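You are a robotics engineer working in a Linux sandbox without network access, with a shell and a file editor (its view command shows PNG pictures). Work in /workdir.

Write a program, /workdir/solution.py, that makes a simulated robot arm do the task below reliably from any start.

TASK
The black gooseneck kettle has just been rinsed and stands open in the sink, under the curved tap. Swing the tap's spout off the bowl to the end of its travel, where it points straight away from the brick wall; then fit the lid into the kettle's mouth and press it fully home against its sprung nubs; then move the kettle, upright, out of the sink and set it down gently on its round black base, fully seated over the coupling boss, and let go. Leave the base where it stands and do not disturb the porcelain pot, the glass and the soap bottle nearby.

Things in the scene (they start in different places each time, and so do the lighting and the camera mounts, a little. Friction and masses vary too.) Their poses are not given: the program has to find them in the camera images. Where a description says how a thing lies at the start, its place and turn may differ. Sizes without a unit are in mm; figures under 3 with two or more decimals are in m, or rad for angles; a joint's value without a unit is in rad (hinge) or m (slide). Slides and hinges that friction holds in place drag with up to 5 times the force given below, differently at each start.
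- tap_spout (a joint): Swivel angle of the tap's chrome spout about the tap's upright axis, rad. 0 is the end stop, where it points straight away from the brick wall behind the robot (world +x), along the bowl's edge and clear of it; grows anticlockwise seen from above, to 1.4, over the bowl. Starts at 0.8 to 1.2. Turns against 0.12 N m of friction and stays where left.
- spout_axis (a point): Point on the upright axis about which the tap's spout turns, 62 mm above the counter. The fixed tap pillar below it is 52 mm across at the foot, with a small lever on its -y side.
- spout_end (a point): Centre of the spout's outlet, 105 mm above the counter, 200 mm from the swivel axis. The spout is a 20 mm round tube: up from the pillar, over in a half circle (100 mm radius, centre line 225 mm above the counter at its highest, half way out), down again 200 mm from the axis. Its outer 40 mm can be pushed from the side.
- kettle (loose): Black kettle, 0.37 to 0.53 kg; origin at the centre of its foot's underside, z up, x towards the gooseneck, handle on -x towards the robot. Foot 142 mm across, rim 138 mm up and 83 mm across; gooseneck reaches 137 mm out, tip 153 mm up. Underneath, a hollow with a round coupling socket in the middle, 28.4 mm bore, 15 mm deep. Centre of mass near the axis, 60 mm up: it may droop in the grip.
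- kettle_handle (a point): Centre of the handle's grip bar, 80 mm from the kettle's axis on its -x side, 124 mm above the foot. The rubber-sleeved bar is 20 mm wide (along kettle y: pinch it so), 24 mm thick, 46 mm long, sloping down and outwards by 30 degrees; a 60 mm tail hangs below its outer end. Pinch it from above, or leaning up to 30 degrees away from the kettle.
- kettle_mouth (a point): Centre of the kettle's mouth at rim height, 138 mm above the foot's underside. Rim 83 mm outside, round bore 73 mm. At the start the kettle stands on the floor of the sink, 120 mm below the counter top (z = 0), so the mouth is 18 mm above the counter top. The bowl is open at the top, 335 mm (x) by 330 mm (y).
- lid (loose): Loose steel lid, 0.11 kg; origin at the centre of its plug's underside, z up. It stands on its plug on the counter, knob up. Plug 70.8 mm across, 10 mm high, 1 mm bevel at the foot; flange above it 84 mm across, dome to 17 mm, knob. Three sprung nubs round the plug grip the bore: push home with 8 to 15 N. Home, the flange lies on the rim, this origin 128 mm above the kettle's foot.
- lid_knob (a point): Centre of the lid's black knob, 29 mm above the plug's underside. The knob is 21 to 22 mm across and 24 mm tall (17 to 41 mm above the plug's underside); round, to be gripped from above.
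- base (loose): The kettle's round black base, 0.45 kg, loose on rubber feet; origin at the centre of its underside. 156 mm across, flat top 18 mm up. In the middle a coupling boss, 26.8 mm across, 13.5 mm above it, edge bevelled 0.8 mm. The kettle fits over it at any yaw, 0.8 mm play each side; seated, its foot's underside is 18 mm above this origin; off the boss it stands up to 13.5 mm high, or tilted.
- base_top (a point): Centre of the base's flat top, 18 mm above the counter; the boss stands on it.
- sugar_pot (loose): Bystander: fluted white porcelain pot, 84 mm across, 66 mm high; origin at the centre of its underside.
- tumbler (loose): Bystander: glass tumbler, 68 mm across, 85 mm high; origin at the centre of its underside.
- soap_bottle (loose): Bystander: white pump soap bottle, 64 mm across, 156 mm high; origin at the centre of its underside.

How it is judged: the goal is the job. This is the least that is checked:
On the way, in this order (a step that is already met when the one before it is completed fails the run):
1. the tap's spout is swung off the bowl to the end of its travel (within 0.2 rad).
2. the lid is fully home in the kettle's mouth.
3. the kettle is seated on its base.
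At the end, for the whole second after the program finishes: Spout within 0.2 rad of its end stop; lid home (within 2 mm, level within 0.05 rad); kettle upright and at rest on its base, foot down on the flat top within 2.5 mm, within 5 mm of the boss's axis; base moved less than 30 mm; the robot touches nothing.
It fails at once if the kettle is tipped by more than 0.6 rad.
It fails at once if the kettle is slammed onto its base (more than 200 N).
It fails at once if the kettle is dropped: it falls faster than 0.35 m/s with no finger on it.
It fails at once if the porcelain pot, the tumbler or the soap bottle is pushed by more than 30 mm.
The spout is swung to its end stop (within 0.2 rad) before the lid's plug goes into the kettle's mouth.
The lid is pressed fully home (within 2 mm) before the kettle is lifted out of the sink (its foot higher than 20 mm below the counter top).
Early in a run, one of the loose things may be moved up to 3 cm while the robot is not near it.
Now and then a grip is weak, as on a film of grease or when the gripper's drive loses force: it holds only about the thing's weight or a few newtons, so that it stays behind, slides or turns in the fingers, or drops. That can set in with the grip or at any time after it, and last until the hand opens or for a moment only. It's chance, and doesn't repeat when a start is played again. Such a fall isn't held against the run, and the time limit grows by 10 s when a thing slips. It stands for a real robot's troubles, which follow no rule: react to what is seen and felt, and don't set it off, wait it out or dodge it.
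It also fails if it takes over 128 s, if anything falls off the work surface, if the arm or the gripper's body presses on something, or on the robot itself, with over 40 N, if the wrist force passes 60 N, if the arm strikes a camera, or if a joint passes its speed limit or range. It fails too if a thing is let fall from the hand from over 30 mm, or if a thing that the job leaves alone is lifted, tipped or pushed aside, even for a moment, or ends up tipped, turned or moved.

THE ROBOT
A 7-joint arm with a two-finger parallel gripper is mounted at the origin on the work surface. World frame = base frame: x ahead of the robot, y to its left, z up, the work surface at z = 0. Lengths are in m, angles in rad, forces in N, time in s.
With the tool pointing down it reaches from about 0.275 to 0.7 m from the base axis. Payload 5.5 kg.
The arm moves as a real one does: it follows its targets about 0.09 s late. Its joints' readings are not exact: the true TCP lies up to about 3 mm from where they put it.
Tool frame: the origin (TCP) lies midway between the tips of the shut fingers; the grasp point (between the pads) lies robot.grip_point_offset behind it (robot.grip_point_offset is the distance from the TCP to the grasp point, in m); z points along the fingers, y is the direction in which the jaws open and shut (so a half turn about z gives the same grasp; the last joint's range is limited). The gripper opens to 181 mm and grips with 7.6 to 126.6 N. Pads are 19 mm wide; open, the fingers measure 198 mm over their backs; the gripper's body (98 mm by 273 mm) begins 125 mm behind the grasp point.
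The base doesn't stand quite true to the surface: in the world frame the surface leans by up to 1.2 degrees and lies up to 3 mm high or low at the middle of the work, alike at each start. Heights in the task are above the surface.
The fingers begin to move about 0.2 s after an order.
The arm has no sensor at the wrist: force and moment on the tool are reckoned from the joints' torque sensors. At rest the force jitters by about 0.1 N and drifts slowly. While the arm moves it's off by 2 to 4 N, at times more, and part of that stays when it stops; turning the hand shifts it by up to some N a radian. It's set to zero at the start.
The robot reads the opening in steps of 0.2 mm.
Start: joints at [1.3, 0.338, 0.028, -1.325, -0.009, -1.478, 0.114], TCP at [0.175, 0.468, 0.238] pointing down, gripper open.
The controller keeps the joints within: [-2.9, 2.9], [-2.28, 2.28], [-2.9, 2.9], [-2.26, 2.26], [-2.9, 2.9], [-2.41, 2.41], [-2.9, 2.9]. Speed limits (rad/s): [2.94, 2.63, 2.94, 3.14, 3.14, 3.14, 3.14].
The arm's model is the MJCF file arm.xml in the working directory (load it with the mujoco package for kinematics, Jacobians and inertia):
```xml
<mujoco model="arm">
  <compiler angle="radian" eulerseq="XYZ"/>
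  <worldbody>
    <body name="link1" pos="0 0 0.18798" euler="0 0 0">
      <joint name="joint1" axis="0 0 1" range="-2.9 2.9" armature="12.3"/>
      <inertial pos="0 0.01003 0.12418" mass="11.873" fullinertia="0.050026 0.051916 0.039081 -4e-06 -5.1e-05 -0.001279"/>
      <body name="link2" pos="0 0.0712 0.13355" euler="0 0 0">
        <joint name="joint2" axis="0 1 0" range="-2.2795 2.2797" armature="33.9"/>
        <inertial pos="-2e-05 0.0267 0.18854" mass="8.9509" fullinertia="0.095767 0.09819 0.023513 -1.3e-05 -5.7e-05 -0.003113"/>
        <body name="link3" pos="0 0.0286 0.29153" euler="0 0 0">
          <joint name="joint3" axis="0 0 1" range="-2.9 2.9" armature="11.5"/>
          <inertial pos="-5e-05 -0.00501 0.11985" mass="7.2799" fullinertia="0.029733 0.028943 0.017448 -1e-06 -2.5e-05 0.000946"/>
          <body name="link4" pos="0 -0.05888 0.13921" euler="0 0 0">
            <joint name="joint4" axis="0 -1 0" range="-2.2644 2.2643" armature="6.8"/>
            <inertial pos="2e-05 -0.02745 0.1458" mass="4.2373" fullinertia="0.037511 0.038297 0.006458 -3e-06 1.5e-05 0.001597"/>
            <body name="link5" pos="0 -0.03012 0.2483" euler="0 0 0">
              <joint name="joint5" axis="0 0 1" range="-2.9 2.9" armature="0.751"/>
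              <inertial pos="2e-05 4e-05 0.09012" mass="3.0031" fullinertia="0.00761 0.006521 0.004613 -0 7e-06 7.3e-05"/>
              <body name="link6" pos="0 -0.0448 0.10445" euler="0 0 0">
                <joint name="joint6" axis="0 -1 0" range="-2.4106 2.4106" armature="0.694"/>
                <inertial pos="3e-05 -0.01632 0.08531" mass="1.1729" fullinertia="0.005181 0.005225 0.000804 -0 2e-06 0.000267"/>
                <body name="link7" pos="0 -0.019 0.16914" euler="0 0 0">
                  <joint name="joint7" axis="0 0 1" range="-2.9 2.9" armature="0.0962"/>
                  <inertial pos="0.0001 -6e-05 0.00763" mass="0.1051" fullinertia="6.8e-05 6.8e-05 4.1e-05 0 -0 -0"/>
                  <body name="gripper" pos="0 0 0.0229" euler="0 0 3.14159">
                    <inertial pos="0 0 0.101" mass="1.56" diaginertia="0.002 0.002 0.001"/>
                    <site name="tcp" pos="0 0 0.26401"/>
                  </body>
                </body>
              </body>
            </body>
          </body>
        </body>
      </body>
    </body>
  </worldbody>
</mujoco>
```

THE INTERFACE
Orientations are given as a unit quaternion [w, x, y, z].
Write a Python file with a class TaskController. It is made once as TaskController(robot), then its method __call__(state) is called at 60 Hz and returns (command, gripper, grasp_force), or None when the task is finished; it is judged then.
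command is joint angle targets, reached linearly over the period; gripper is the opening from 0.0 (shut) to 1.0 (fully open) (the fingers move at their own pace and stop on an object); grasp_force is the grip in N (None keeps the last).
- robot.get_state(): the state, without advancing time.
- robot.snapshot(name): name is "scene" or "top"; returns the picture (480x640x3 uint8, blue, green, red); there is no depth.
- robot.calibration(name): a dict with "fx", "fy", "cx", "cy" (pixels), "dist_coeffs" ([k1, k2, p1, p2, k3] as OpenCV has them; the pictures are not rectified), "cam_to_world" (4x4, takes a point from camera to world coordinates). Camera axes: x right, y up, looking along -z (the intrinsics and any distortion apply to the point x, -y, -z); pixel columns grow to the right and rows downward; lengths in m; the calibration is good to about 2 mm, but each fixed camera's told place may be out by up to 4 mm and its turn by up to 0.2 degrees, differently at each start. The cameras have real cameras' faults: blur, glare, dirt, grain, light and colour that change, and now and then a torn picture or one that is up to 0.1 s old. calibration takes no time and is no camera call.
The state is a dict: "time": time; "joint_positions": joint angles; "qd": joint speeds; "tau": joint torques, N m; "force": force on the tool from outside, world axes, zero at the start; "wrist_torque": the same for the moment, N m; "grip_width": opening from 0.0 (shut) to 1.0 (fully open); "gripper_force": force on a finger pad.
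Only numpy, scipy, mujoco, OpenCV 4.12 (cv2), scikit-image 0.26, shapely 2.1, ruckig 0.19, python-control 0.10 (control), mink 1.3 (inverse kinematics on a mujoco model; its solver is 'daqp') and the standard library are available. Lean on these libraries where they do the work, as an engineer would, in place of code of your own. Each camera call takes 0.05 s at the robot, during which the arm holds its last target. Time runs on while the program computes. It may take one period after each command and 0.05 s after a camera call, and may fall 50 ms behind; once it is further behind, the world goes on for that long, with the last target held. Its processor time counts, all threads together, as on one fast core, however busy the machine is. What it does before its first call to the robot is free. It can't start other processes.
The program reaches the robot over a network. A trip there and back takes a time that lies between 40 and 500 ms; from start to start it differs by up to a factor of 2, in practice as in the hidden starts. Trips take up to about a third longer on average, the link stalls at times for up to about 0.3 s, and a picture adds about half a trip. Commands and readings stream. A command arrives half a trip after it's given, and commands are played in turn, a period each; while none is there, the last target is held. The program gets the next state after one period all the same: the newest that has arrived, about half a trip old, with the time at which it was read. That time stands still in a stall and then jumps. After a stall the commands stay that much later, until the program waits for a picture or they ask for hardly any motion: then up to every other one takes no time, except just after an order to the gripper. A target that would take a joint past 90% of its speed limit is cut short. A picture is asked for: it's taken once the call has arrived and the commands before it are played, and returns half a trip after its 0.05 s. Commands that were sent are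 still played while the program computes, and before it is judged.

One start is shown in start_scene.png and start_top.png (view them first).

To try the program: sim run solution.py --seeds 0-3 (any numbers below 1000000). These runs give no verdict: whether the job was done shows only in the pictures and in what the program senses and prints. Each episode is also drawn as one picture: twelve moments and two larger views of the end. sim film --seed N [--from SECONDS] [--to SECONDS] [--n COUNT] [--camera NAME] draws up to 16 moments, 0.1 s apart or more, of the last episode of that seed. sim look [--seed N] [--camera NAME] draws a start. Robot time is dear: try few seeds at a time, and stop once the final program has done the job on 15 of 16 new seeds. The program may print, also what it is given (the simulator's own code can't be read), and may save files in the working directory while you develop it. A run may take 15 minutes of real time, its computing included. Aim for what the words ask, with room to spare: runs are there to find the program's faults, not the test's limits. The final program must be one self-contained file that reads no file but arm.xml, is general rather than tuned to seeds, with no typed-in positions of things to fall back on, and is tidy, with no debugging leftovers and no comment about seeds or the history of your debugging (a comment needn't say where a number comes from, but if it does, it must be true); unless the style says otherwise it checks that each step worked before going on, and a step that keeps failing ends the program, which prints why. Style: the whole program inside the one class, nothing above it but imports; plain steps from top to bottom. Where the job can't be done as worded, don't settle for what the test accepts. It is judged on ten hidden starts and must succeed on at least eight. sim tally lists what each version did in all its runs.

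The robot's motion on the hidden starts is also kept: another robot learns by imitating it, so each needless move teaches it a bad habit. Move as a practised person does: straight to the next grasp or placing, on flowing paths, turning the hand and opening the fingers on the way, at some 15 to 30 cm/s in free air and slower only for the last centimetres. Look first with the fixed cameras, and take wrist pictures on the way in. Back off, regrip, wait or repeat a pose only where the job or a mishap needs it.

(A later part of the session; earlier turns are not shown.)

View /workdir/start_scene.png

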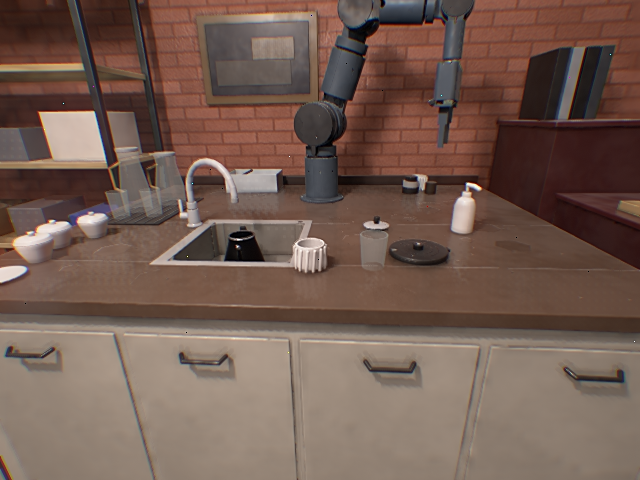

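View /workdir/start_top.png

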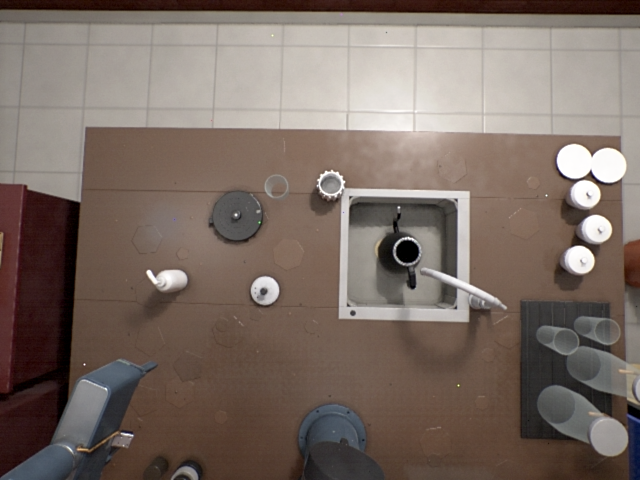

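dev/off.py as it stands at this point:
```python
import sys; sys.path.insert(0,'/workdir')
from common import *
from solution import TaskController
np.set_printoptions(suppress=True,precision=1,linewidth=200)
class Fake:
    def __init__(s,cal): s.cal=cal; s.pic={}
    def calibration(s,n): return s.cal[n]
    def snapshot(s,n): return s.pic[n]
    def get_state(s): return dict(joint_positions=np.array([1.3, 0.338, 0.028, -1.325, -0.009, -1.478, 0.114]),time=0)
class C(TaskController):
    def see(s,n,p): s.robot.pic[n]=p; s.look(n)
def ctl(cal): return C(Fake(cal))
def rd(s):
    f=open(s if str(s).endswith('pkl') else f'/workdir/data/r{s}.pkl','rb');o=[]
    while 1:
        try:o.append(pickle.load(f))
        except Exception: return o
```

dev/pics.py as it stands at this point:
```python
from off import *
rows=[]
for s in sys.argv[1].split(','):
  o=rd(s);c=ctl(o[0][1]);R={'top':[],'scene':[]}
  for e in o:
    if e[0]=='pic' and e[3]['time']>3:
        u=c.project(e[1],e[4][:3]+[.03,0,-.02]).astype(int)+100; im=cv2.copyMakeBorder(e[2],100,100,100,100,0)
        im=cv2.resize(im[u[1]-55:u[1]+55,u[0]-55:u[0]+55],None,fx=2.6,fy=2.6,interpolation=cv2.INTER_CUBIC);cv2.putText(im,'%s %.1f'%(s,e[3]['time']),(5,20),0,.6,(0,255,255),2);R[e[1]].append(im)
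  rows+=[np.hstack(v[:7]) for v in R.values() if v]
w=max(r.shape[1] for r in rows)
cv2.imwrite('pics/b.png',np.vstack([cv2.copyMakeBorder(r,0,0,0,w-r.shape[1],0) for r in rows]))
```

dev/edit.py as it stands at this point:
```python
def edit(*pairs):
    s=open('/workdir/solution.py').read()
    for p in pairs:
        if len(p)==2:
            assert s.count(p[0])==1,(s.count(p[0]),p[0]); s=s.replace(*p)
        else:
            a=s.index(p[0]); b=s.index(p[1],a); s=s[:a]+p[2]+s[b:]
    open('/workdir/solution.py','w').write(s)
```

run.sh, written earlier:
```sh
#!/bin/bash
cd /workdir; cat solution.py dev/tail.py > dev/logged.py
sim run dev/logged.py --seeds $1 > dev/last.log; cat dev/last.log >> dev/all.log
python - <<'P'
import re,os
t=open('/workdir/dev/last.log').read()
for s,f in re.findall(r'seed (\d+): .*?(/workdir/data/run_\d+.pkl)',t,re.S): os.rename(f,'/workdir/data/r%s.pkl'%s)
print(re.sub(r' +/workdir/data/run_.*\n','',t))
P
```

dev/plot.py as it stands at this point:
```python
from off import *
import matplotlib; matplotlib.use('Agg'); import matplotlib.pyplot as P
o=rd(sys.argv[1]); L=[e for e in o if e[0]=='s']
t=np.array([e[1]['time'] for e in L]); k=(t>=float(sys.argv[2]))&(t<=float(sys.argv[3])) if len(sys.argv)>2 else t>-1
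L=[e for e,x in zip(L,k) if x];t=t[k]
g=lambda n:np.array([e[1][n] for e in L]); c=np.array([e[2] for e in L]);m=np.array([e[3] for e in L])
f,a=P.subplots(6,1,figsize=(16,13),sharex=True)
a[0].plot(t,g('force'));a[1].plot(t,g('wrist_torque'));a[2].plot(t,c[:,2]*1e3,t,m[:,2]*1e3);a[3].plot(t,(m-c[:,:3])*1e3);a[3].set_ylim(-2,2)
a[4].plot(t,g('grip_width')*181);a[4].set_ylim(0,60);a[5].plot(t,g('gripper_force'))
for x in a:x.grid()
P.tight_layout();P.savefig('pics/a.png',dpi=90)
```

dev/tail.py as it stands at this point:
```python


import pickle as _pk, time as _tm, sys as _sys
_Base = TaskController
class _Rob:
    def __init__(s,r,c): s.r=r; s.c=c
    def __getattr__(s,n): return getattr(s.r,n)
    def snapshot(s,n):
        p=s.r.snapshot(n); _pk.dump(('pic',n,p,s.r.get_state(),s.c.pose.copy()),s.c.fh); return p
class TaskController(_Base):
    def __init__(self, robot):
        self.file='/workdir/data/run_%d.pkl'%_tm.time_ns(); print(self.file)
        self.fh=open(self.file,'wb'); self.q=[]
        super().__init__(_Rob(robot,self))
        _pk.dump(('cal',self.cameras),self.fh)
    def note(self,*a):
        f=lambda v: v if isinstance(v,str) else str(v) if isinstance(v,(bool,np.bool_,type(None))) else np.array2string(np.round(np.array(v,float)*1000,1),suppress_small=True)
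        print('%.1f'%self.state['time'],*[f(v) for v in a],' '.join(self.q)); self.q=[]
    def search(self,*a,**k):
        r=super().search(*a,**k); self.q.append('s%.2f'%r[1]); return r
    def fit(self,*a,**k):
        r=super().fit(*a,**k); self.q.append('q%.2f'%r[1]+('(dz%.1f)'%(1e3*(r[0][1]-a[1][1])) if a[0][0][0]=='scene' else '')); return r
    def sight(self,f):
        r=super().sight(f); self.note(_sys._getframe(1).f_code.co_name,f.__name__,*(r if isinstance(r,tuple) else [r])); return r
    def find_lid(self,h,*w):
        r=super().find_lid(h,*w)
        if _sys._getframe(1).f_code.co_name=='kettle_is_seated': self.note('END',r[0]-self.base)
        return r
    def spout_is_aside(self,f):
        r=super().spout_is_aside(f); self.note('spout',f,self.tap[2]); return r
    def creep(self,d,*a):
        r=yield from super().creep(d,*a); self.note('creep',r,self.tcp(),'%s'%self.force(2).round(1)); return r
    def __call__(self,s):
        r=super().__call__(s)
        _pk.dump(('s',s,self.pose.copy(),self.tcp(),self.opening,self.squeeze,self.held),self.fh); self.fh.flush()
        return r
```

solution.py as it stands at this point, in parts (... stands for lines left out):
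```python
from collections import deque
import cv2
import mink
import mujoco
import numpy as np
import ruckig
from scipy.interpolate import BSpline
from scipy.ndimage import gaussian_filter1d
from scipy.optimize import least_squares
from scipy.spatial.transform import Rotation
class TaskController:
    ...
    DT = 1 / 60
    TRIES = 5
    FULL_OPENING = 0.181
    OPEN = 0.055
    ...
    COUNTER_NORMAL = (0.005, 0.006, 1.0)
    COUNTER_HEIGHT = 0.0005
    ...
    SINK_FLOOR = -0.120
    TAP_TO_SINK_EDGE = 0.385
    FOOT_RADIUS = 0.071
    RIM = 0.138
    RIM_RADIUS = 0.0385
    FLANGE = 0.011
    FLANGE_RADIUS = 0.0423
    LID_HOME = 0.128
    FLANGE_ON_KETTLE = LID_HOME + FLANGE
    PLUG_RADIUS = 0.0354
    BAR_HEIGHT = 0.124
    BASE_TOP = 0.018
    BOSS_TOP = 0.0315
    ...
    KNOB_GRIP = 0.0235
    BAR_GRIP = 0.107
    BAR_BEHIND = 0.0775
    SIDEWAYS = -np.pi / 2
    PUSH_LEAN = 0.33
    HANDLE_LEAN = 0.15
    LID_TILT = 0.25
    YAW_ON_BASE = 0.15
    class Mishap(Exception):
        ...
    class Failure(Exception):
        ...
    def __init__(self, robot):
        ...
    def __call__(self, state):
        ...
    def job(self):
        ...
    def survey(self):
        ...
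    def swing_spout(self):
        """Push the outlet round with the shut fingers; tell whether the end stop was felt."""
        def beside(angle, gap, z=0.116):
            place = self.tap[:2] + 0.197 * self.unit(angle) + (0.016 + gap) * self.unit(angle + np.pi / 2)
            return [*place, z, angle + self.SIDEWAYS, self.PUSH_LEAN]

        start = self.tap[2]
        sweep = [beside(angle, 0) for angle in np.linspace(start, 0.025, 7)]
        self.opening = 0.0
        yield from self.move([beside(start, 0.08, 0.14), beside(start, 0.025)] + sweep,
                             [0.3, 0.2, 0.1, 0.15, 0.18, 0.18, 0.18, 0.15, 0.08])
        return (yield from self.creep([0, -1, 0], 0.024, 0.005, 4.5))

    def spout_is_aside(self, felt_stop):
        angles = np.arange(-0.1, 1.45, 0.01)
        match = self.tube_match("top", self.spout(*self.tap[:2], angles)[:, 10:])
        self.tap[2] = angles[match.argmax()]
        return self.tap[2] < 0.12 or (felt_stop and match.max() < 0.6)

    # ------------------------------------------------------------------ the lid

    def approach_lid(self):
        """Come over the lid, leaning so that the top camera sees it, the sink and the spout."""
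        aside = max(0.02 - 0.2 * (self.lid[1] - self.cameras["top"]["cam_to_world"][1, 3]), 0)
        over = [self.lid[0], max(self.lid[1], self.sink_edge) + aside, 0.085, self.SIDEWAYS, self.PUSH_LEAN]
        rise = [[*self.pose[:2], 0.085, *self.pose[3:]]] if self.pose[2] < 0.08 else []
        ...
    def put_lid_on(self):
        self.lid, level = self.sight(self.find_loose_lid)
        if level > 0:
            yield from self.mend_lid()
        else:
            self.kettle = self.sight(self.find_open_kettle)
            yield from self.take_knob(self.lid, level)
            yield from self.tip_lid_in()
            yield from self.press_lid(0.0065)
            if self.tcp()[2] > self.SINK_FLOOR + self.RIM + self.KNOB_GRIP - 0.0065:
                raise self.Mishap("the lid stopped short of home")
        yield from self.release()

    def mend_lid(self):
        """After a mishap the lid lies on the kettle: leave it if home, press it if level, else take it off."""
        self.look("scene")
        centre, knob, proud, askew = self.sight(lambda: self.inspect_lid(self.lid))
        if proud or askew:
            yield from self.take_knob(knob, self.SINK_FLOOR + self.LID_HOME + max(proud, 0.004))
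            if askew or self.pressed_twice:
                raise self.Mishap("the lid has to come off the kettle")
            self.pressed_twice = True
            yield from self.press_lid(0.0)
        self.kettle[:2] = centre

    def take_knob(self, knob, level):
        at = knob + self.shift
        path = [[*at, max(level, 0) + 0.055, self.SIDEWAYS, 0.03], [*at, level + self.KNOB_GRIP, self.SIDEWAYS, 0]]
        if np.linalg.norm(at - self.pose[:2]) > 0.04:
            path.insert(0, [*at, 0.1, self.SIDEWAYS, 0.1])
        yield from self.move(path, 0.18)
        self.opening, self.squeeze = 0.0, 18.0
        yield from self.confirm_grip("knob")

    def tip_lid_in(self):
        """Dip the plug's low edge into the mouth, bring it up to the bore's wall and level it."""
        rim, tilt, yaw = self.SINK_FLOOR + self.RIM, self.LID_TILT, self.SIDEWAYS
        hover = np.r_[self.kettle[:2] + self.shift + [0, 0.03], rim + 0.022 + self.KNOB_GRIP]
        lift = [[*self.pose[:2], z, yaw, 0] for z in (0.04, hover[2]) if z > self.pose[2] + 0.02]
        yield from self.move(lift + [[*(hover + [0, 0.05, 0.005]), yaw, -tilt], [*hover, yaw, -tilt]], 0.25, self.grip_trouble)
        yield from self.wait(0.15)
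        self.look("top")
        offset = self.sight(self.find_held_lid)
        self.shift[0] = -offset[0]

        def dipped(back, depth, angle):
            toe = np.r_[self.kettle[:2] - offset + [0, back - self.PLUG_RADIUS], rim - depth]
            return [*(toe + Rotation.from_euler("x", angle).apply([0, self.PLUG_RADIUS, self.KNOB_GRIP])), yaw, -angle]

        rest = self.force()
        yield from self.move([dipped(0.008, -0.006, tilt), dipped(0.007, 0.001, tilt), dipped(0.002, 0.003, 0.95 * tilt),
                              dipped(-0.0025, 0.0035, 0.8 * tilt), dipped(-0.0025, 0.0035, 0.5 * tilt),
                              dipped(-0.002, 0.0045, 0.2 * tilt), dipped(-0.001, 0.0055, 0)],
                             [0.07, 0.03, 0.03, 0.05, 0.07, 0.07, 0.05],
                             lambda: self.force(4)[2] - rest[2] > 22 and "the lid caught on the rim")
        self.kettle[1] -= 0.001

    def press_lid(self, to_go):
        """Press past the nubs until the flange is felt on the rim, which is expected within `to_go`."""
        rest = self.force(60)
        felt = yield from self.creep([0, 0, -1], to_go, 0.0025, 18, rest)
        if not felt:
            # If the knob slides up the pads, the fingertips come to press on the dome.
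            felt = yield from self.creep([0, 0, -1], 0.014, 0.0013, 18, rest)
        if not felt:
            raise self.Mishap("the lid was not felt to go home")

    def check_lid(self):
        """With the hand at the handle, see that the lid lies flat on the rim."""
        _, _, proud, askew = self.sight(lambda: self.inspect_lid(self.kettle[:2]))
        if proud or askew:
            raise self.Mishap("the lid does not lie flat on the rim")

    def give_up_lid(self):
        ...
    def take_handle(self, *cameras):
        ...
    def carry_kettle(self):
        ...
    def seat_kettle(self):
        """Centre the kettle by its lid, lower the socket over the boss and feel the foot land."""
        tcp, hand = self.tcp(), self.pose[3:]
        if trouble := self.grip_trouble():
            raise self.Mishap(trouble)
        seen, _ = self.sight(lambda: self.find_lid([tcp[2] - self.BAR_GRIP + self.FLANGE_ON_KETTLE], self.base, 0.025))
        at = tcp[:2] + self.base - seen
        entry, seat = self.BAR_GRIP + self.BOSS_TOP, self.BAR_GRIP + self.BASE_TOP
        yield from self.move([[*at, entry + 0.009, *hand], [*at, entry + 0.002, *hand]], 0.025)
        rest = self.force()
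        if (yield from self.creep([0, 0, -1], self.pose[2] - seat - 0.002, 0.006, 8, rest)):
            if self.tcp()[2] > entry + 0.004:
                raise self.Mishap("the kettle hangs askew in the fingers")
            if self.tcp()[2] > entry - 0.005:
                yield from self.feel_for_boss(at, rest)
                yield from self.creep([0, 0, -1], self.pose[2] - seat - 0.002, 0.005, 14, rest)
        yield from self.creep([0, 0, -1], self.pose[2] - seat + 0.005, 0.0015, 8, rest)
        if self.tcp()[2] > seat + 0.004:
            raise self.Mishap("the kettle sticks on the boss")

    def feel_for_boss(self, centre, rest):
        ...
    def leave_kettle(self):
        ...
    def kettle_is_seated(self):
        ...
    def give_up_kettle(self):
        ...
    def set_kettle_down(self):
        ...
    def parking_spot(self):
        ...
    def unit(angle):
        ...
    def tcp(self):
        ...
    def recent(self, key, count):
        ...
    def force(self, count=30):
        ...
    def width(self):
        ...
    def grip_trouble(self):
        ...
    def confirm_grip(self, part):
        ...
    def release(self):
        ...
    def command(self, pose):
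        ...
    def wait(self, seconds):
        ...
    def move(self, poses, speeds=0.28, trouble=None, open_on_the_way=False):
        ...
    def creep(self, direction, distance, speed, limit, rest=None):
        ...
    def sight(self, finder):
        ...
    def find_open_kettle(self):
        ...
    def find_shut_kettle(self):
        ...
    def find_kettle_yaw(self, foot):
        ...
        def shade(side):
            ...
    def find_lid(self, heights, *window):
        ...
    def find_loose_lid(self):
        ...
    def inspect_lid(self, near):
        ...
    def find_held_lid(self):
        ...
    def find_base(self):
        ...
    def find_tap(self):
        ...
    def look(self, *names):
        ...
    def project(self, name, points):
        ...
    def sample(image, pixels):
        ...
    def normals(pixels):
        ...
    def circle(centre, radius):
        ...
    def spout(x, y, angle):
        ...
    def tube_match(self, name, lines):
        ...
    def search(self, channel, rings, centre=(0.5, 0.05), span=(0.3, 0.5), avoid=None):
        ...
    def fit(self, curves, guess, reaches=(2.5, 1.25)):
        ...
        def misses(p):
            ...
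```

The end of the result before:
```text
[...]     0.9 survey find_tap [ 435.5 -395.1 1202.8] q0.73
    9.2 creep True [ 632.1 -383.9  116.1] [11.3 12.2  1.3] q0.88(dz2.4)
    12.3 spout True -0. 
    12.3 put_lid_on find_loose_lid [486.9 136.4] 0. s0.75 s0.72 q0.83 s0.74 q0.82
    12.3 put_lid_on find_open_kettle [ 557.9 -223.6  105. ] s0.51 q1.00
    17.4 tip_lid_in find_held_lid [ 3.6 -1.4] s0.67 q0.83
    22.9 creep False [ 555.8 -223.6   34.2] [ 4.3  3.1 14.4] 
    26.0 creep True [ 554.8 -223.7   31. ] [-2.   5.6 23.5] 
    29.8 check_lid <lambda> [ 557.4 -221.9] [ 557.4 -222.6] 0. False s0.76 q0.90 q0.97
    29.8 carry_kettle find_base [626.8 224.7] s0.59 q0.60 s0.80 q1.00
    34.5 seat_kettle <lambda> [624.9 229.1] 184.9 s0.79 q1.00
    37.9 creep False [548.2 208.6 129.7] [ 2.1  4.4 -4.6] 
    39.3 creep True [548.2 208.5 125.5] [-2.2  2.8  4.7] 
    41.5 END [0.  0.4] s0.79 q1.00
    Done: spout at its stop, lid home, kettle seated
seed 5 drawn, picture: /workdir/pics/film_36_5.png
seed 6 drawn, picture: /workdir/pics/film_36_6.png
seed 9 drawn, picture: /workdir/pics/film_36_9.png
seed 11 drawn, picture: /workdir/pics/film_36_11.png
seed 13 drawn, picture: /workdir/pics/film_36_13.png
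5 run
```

```bash
cd /workdir; for s in 5 6 11 13; do cp data/r$s.pkl data/keep/b$s.pkl; done; cat > dev/press.py <<'E'
from off import *
import matplotlib; matplotlib.use('Agg'); import matplotlib.pyplot as P
S=sys.argv[1].split(',')
f,a=P.subplots(3,len(S),figsize=(19,11),squeeze=False)
for j,s in enumerate(S):
    L=[e for e in rd(s) if e[0]=='s']; t=np.array([e[1]['time'] for e in L]); c=np.array([e[2] for e in L]);m=np.array([e[3] for e in L]);F=np.array([e[1]['force'] for e in L]);G=np.array([e[1]['gripper_force'] for e in L])
    i=np.where((np.array([e[6]=='knob' for e in L]))&(c[:,2]<.05)&(c[:,1]<-.1))[0]; k=slice(i[0],i[-1]+20)
    a[0,j].plot(t[k],F[k]-F[i[0]],t[k],G[k]);a[0,j].set_title(s);a[1,j].plot(t[k],41.5-c[k,2]*1e3,t[k],41.5-m[k,2]*1e3);a[1,j].set_ylim(-8,14);a[2,j].plot(t[k],(m-c[:,:3])[k]*1e3);a[2,j].set_ylim(-3,4)
for x in a.flat:x.grid()
P.tight_layout();P.savefig('pics/a.png',dpi=95)
E
python dev/press.py 5,6,11,13,0; python dev/pics.py 6,11,13
```

View /workdir/pics/a.png

View /workdir/pics/b.png

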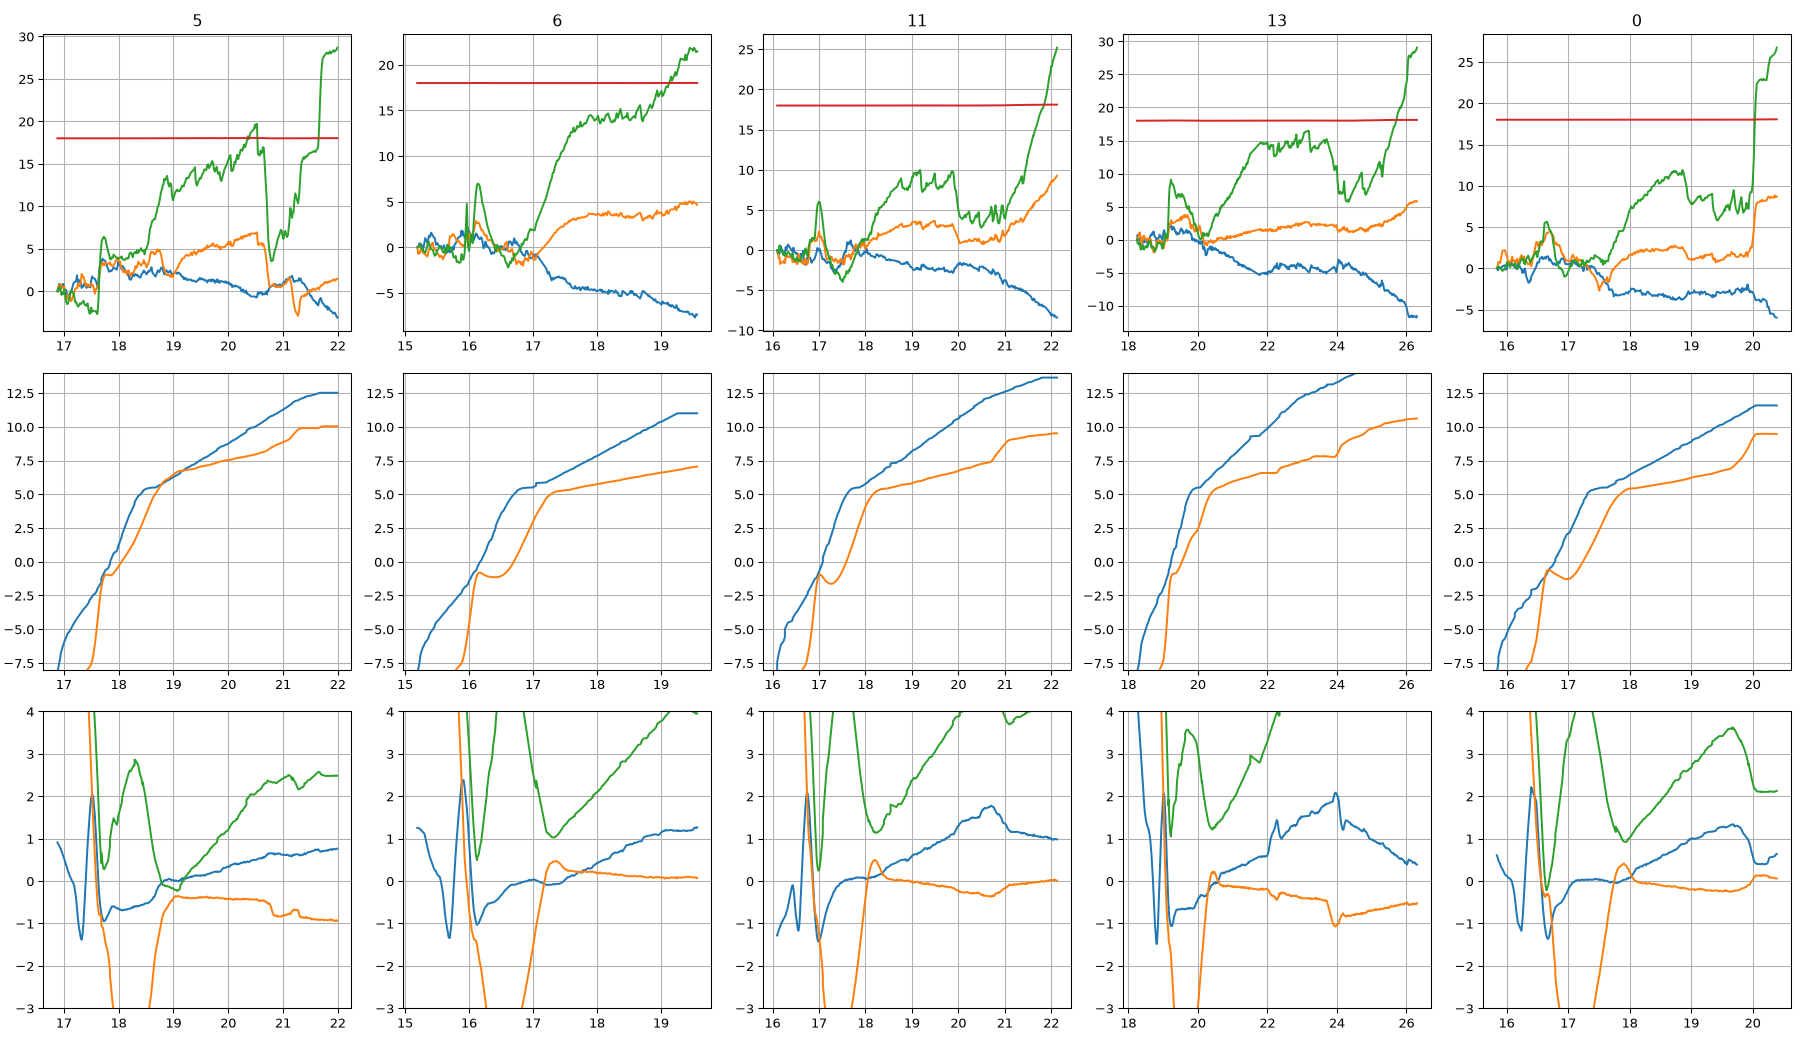

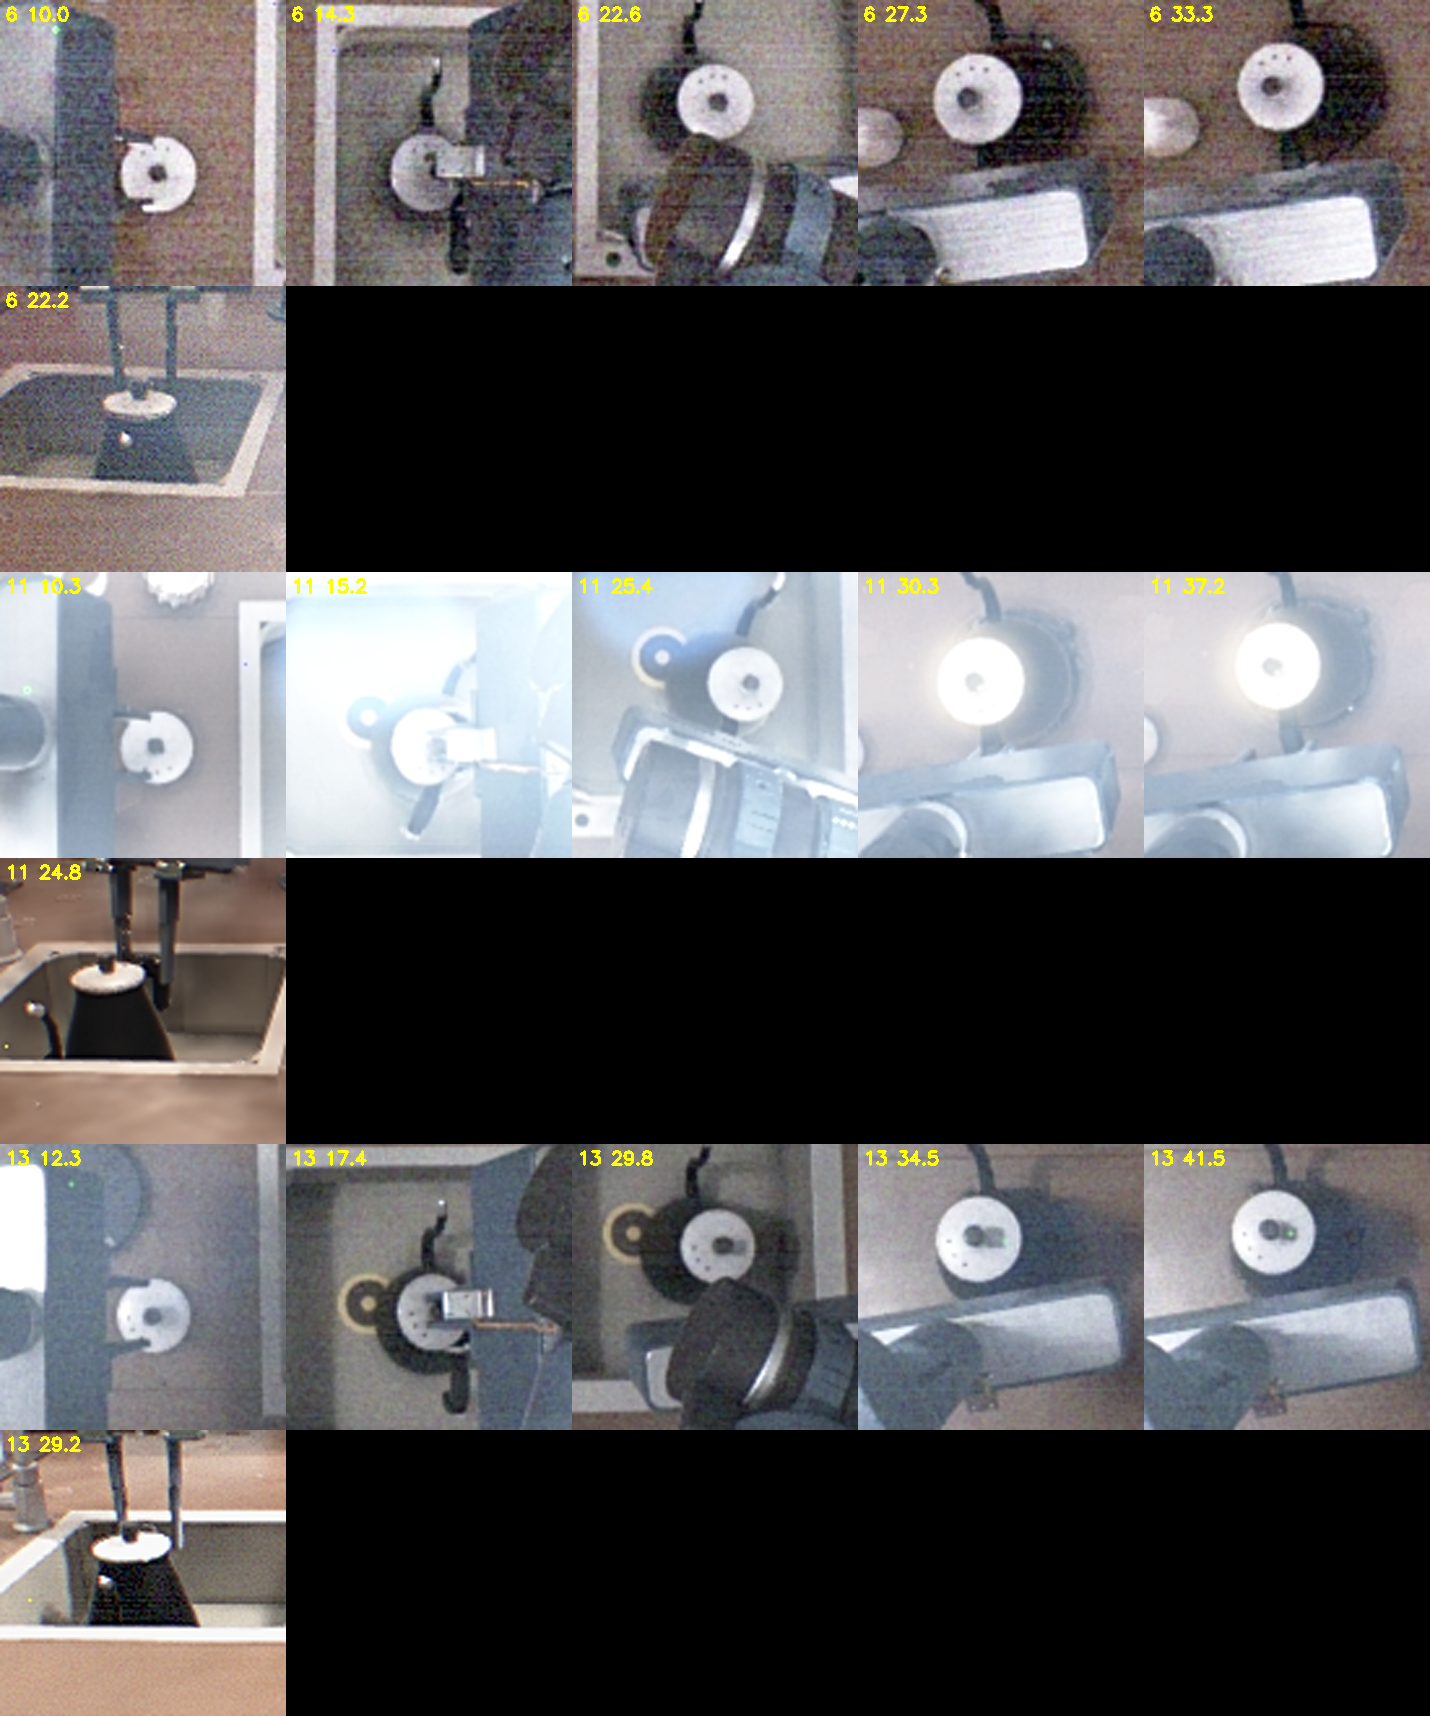

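```bash
cd /workdir/dev; python - <<'E'
from edit import edit
edit(
("    def press_lid(","    def check_lid",'''    def press_lid(self):
        """Press past the nubs until the flange is felt on the rim; return how deep the hand has gone."""
        felt = False
        while not felt:
            depth = self.SINK_FLOOR + self.RIM + self.KNOB_GRIP - self.tcp()[2]
            if depth > 0.021 or self.tcp()[2] - self.pose[2] > 0.012:
                raise self.Mishap("the lid was not felt to go home")
            # Home is 10 mm deep. Beyond that the knob is sliding up the pads, and the fingertips will press on the dome.
            speed = 0.0023 if depth < 0.011 else 0.0012
            limit = 30 if depth < 0.0088 else 24
            felt = yield from self.creep([0, 0, -1], 0.0001, speed, limit, self.unloaded)
        return depth

'''),
('''            yield from self.press_lid(0.0065)
            if self.tcp()[2] > self.SINK_FLOOR + self.RIM + self.KNOB_GRIP - 0.0065:
''','''            if (yield from self.press_lid()) < 0.0055:
'''),
("self.press_lid(0.0)","self.press_lid()"),
("        self.opening, self.squeeze = 0.0, 18.0\n","        self.unloaded = self.force()\n        self.opening, self.squeeze = 0.0, 18.0\n"),
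('''        rest = self.force()
        yield from self.move([dipped''','''        self.unloaded = self.force()
        yield from self.move([dipped'''),
("self.force(4)[2] - rest[2] > 22","self.force(4)[2] - self.unloaded[2] > 22"),
("        return (yield from self.creep([0, -1, 0], 0.024, 0.005, 4.5))\n","        stopped = yield from self.creep([0, -1, 0], 0.024, 0.005, 4.5)\n        return stopped and self.state[\"gripper_force\"] > 1.0\n"),
("    def spout_is_aside","    # ------------------------------------------------------------------ the lid",'''    def spout_is_aside(self, felt_stop):
        """Near its stop the spout merges with the sink's bright rim in the picture, so there feel has the last word."""
        angles = np.arange(-0.1, 1.45, 0.01)
        match = self.tube_match("top", self.spout(*self.tap[:2], angles)[:, 10:])
        self.tap[2] = angles[match.argmax()]
        return self.tap[2] < 0.05 or (felt_stop and (self.tap[2] < 0.45 or match.max() < 0.7))

'''),
)
E
cd ..; sed -i "s/r=yield from super().creep(d,\*a); self.note('creep',r,self.tcp(),'%s'%self.force(2).round(1)); return r/r=yield from super().creep(d,*a)\n        if r or a[0]>2e-4: self.note('creep',r,self.tcp(),'%s %.1f'%(self.force(2).round(1),self.state['gripper_force']))\n        return r/" dev/tail.py
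cat > dev/inj.py <<'E'


_Log = TaskController
class TaskController(_Log):
    """Fault injection for development: which faults is picked by the kettle's place."""
    plan=None; weak=False; bias=0
    def find_base(self):
        return super().find_base()
    def seat_kettle(self):
        keep=self.base.copy()
        if self.plan and self.plan[0]=='bias': self.base=self.base+[.0025,-.002]; self.plan.pop(0); print('INJECT bias')
        try: yield from super().seat_kettle()
        finally: self.base=keep
    def __call__(self,s):
        r=super().__call__(s)
        if self.plan is None: self.plan={545:['lift','bias'],566:['carry'],548:['hover']}[round(self.kettle[0]*1e3)]
        if r is None: return r
        if self.held=='handle' and self.plan and not self.weak:
            p=self.plan[0]
            if (p=='lift' and self.pose[2]>-.010) or (p=='carry' and self.pose[1]>.08) or (p=='hover' and self.pose[1]>.15 and self.pose[2]<.146):
                self.weak=True; self.plan.pop(0); print('INJECT',p,s['time'])
        if r[1]>0: self.weak=False
        return r[0],r[1],7.6 if self.weak else r[2]
E
dev/run.sh 4,8,10 dev/inj.py | grep -v survey
```

```text
seed 4: stopped at 27.72 s: the force at the wrist passed 60 N (27.72 s, 0.45 s of it while the program computed)
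  peaks (forces smoothed over 0.04 s; joint_speed as a share of its limit): {'wrist_N': 63.14, 'joint_speed': 0.66}
  printed:
    8.4 creep True [ 625.6 -404.5  116.2] [12.4 13.8 -0.6] 2.9 q0.82(dz4.5)
    11.3 spout True -10. 
    11.3 put_lid_on find_loose_lid [515.6  43.4] 0. s0.89 s0.85 q0.92 s0.83 q0.92
    11.3 put_lid_on find_open_kettle [ 545.1 -198.1  245. ] s0.58 q1.00
    15.8 tip_lid_in find_held_lid [-1.5  0.7] s0.63 q0.80
    21.9 creep True [ 547.5 -199.8   31.7] [-0.6 14.7 23.5] 18.1 
    25.5 check_lid <lambda> [ 545.4 -198.1] [ 545.9 -199.4] 0. False s0.79 q0.87 q0.92
    25.5 carry_kettle find_base [538.2 314.5] s0.73 q0.63 s0.84 q1.00
    INJECT lift 25.925
    Again: the grip on the handle went weak
seed 8: ran (45.85 s, 0.54 s of it while the program computed)
  peaks (forces smoothed over 0.04 s; joint_speed as a share of its limit): {'wrist_N': 39.27, 'joint_speed': 0.57}
  printed:
    7.5 creep True [ 610.  -376.4  115.6] [ 7.5 16.7 -3.7] 3.6 q0.98(dz-3.4)
    10.5 spout True 280. 
    10.5 put_lid_on find_loose_lid [495.7 130.8] 0. s0.84 s0.79 q0.85 s0.84 q0.85
    10.5 put_lid_on find_open_kettle [ 566.1 -150.7  -50. ] s0.62 q1.00
    15.3 tip_lid_in find_held_lid [-1.2 -1.4] s0.61 q0.82
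    20.6 creep True [ 567.3 -150.    31.8] [-3.8 16.  23.3] 18.0 
    24.1 check_lid <lambda> [ 565.3 -150.7] [ 566.8 -152. ] 0. False s0.66 q0.93 q0.95
    24.1 carry_kettle find_base [396.1 387.5] s0.70 q0.63 s0.90 q1.00
    INJECT carry 26.7833
    Again: the grip on the handle went weak
    31.3 give_up_kettle find_shut_kettle [ 371.   194.4 -270. ] 0. s0.86 s0.94 q1.00 s0.87 q1.00
    33.9 carry_kettle find_base [396.2 387.7] s0.15 s0.72 q0.73 s0.84 q1.00
    36.4 seat_kettle <lambda> [396.2 387. ] 185. s0.85 q1.00
    38.1 creep True [320.5 377.4 138.5] [-7.6  5.4  2.3] 120.0 
    40.9 creep False [321.2 376.8 129.3] [-0.6  5.9 -5.4] 120.0 
    42.4 creep True [321.7 376.5 125.5] [-8.6  4.5  2.2] 120.0 
    44.4 END [-0.4  0.7] s0.88 q1.00
    Done: spout at its stop, lid home, kettle seated
seed 10: ran (82.92 s, 1.23 s of it while the program computed)
  peaks (forces smoothed over 0.04 s; joint_speed as a share of its limit): {'wrist_N': 40.01, 'joint_speed': 0.64}
  printed:
    8.6 creep True [ 626.8 -422.9  116.1] [5.  8.5 4.1] 4.2 q0.83(dz-2.1)
    11.7 spout True 20. 
    11.7 put_lid_on find_loose_lid [527.6  27.1] 0. s0.88 s0.85 q0.88 s0.85 q0.88
    11.7 put_lid_on find_open_kettle [ 548.  -223.2  155. ] s0.57 q0.80
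    16.3 tip_lid_in find_held_lid [-3.3 -5.3] s0.71 q0.65
    Again: the knob slipped out of the fingers
    22.2 put_lid_on find_loose_lid [ 550.4 -234.4] 8. s0.82 s0.74 q1.00 s0.73 q1.00 s0.73 q0.97
    22.9 mend_lid <lambda> [ 550.5 -234.4] [ 549.2 -226.9] 8. True s0.70 q0.97 q1.00
    Again: the lid has to come off the kettle
    31.6 put_lid_on find_loose_lid [550.2  -8.9] 0. s0.88 s0.85 q0.87 s0.84 q0.93
    31.6 put_lid_on find_open_kettle [ 548.  -223.2  155. ] s0.57 q0.85
    36.1 tip_lid_in find_held_lid [-2.5 -0.3] s0.66 q0.83
    43.0 creep True [ 551.1 -224.5   31.5] [-8.9 -0.8 24.5] 18.1 
    46.9 check_lid <lambda> [ 547.5 -222.1] [ 547.8 -223.5] 0. False s0.70 q0.77 q0.90
    46.9 carry_kettle find_base [608.7 334.7] s0.71 q0.68 s0.81 q1.00
    52.2 seat_kettle <lambda> [606.4 334.5] 185.4 s0.82 q1.00
    INJECT hover 52.7083
    53.2 creep True [537.8 325.5 149.1] [-5.8  0.4 13.1] 7.6 
    Again: the kettle hangs askew in the fingers
    57.1 give_up_kettle find_shut_kettle [536.7 342.4 560. ] 18. s0.69 s0.75 q0.62 s0.70 q0.47
    Again: the fingers got no firm hold of the handle
    63.1 give_up_kettle find_shut_kettle [542.6 338.8 635. ] 18. s0.17 s0.68 s0.76 q0.57 s0.70 q0.37
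    Again: the fingers got no firm hold of the handle
    69.1 give_up_kettle find_shut_kettle [547.5 337.2 700. ] 18. s0.21 s0.66 s0.72 q0.52 s0.66 q0.53
    Again: the fingers got no firm hold of the handle
    75.2 give_up_kettle find_shut_kettle [553.  336.2 775. ] 18. s0.22 s0.65 s0.72 q0.42 s0.68 q0.42
    Again: the fingers got no firm hold of the handle
    81.4 give_up_kettle find_shut_kettle [559.7 332.  630. ] 18. s0.20 s0.67 s0.74 q0.55 s0.70 q0.53
    Stopped: the kettle will not sit on its base
seed 4 drawn, picture: /workdir/pics/film_39_4.png
seed 8 drawn, picture: /workdir/pics/film_39_8.png
seed 10 drawn, picture: /workdir/pics/film_39_10.png
3 run
```

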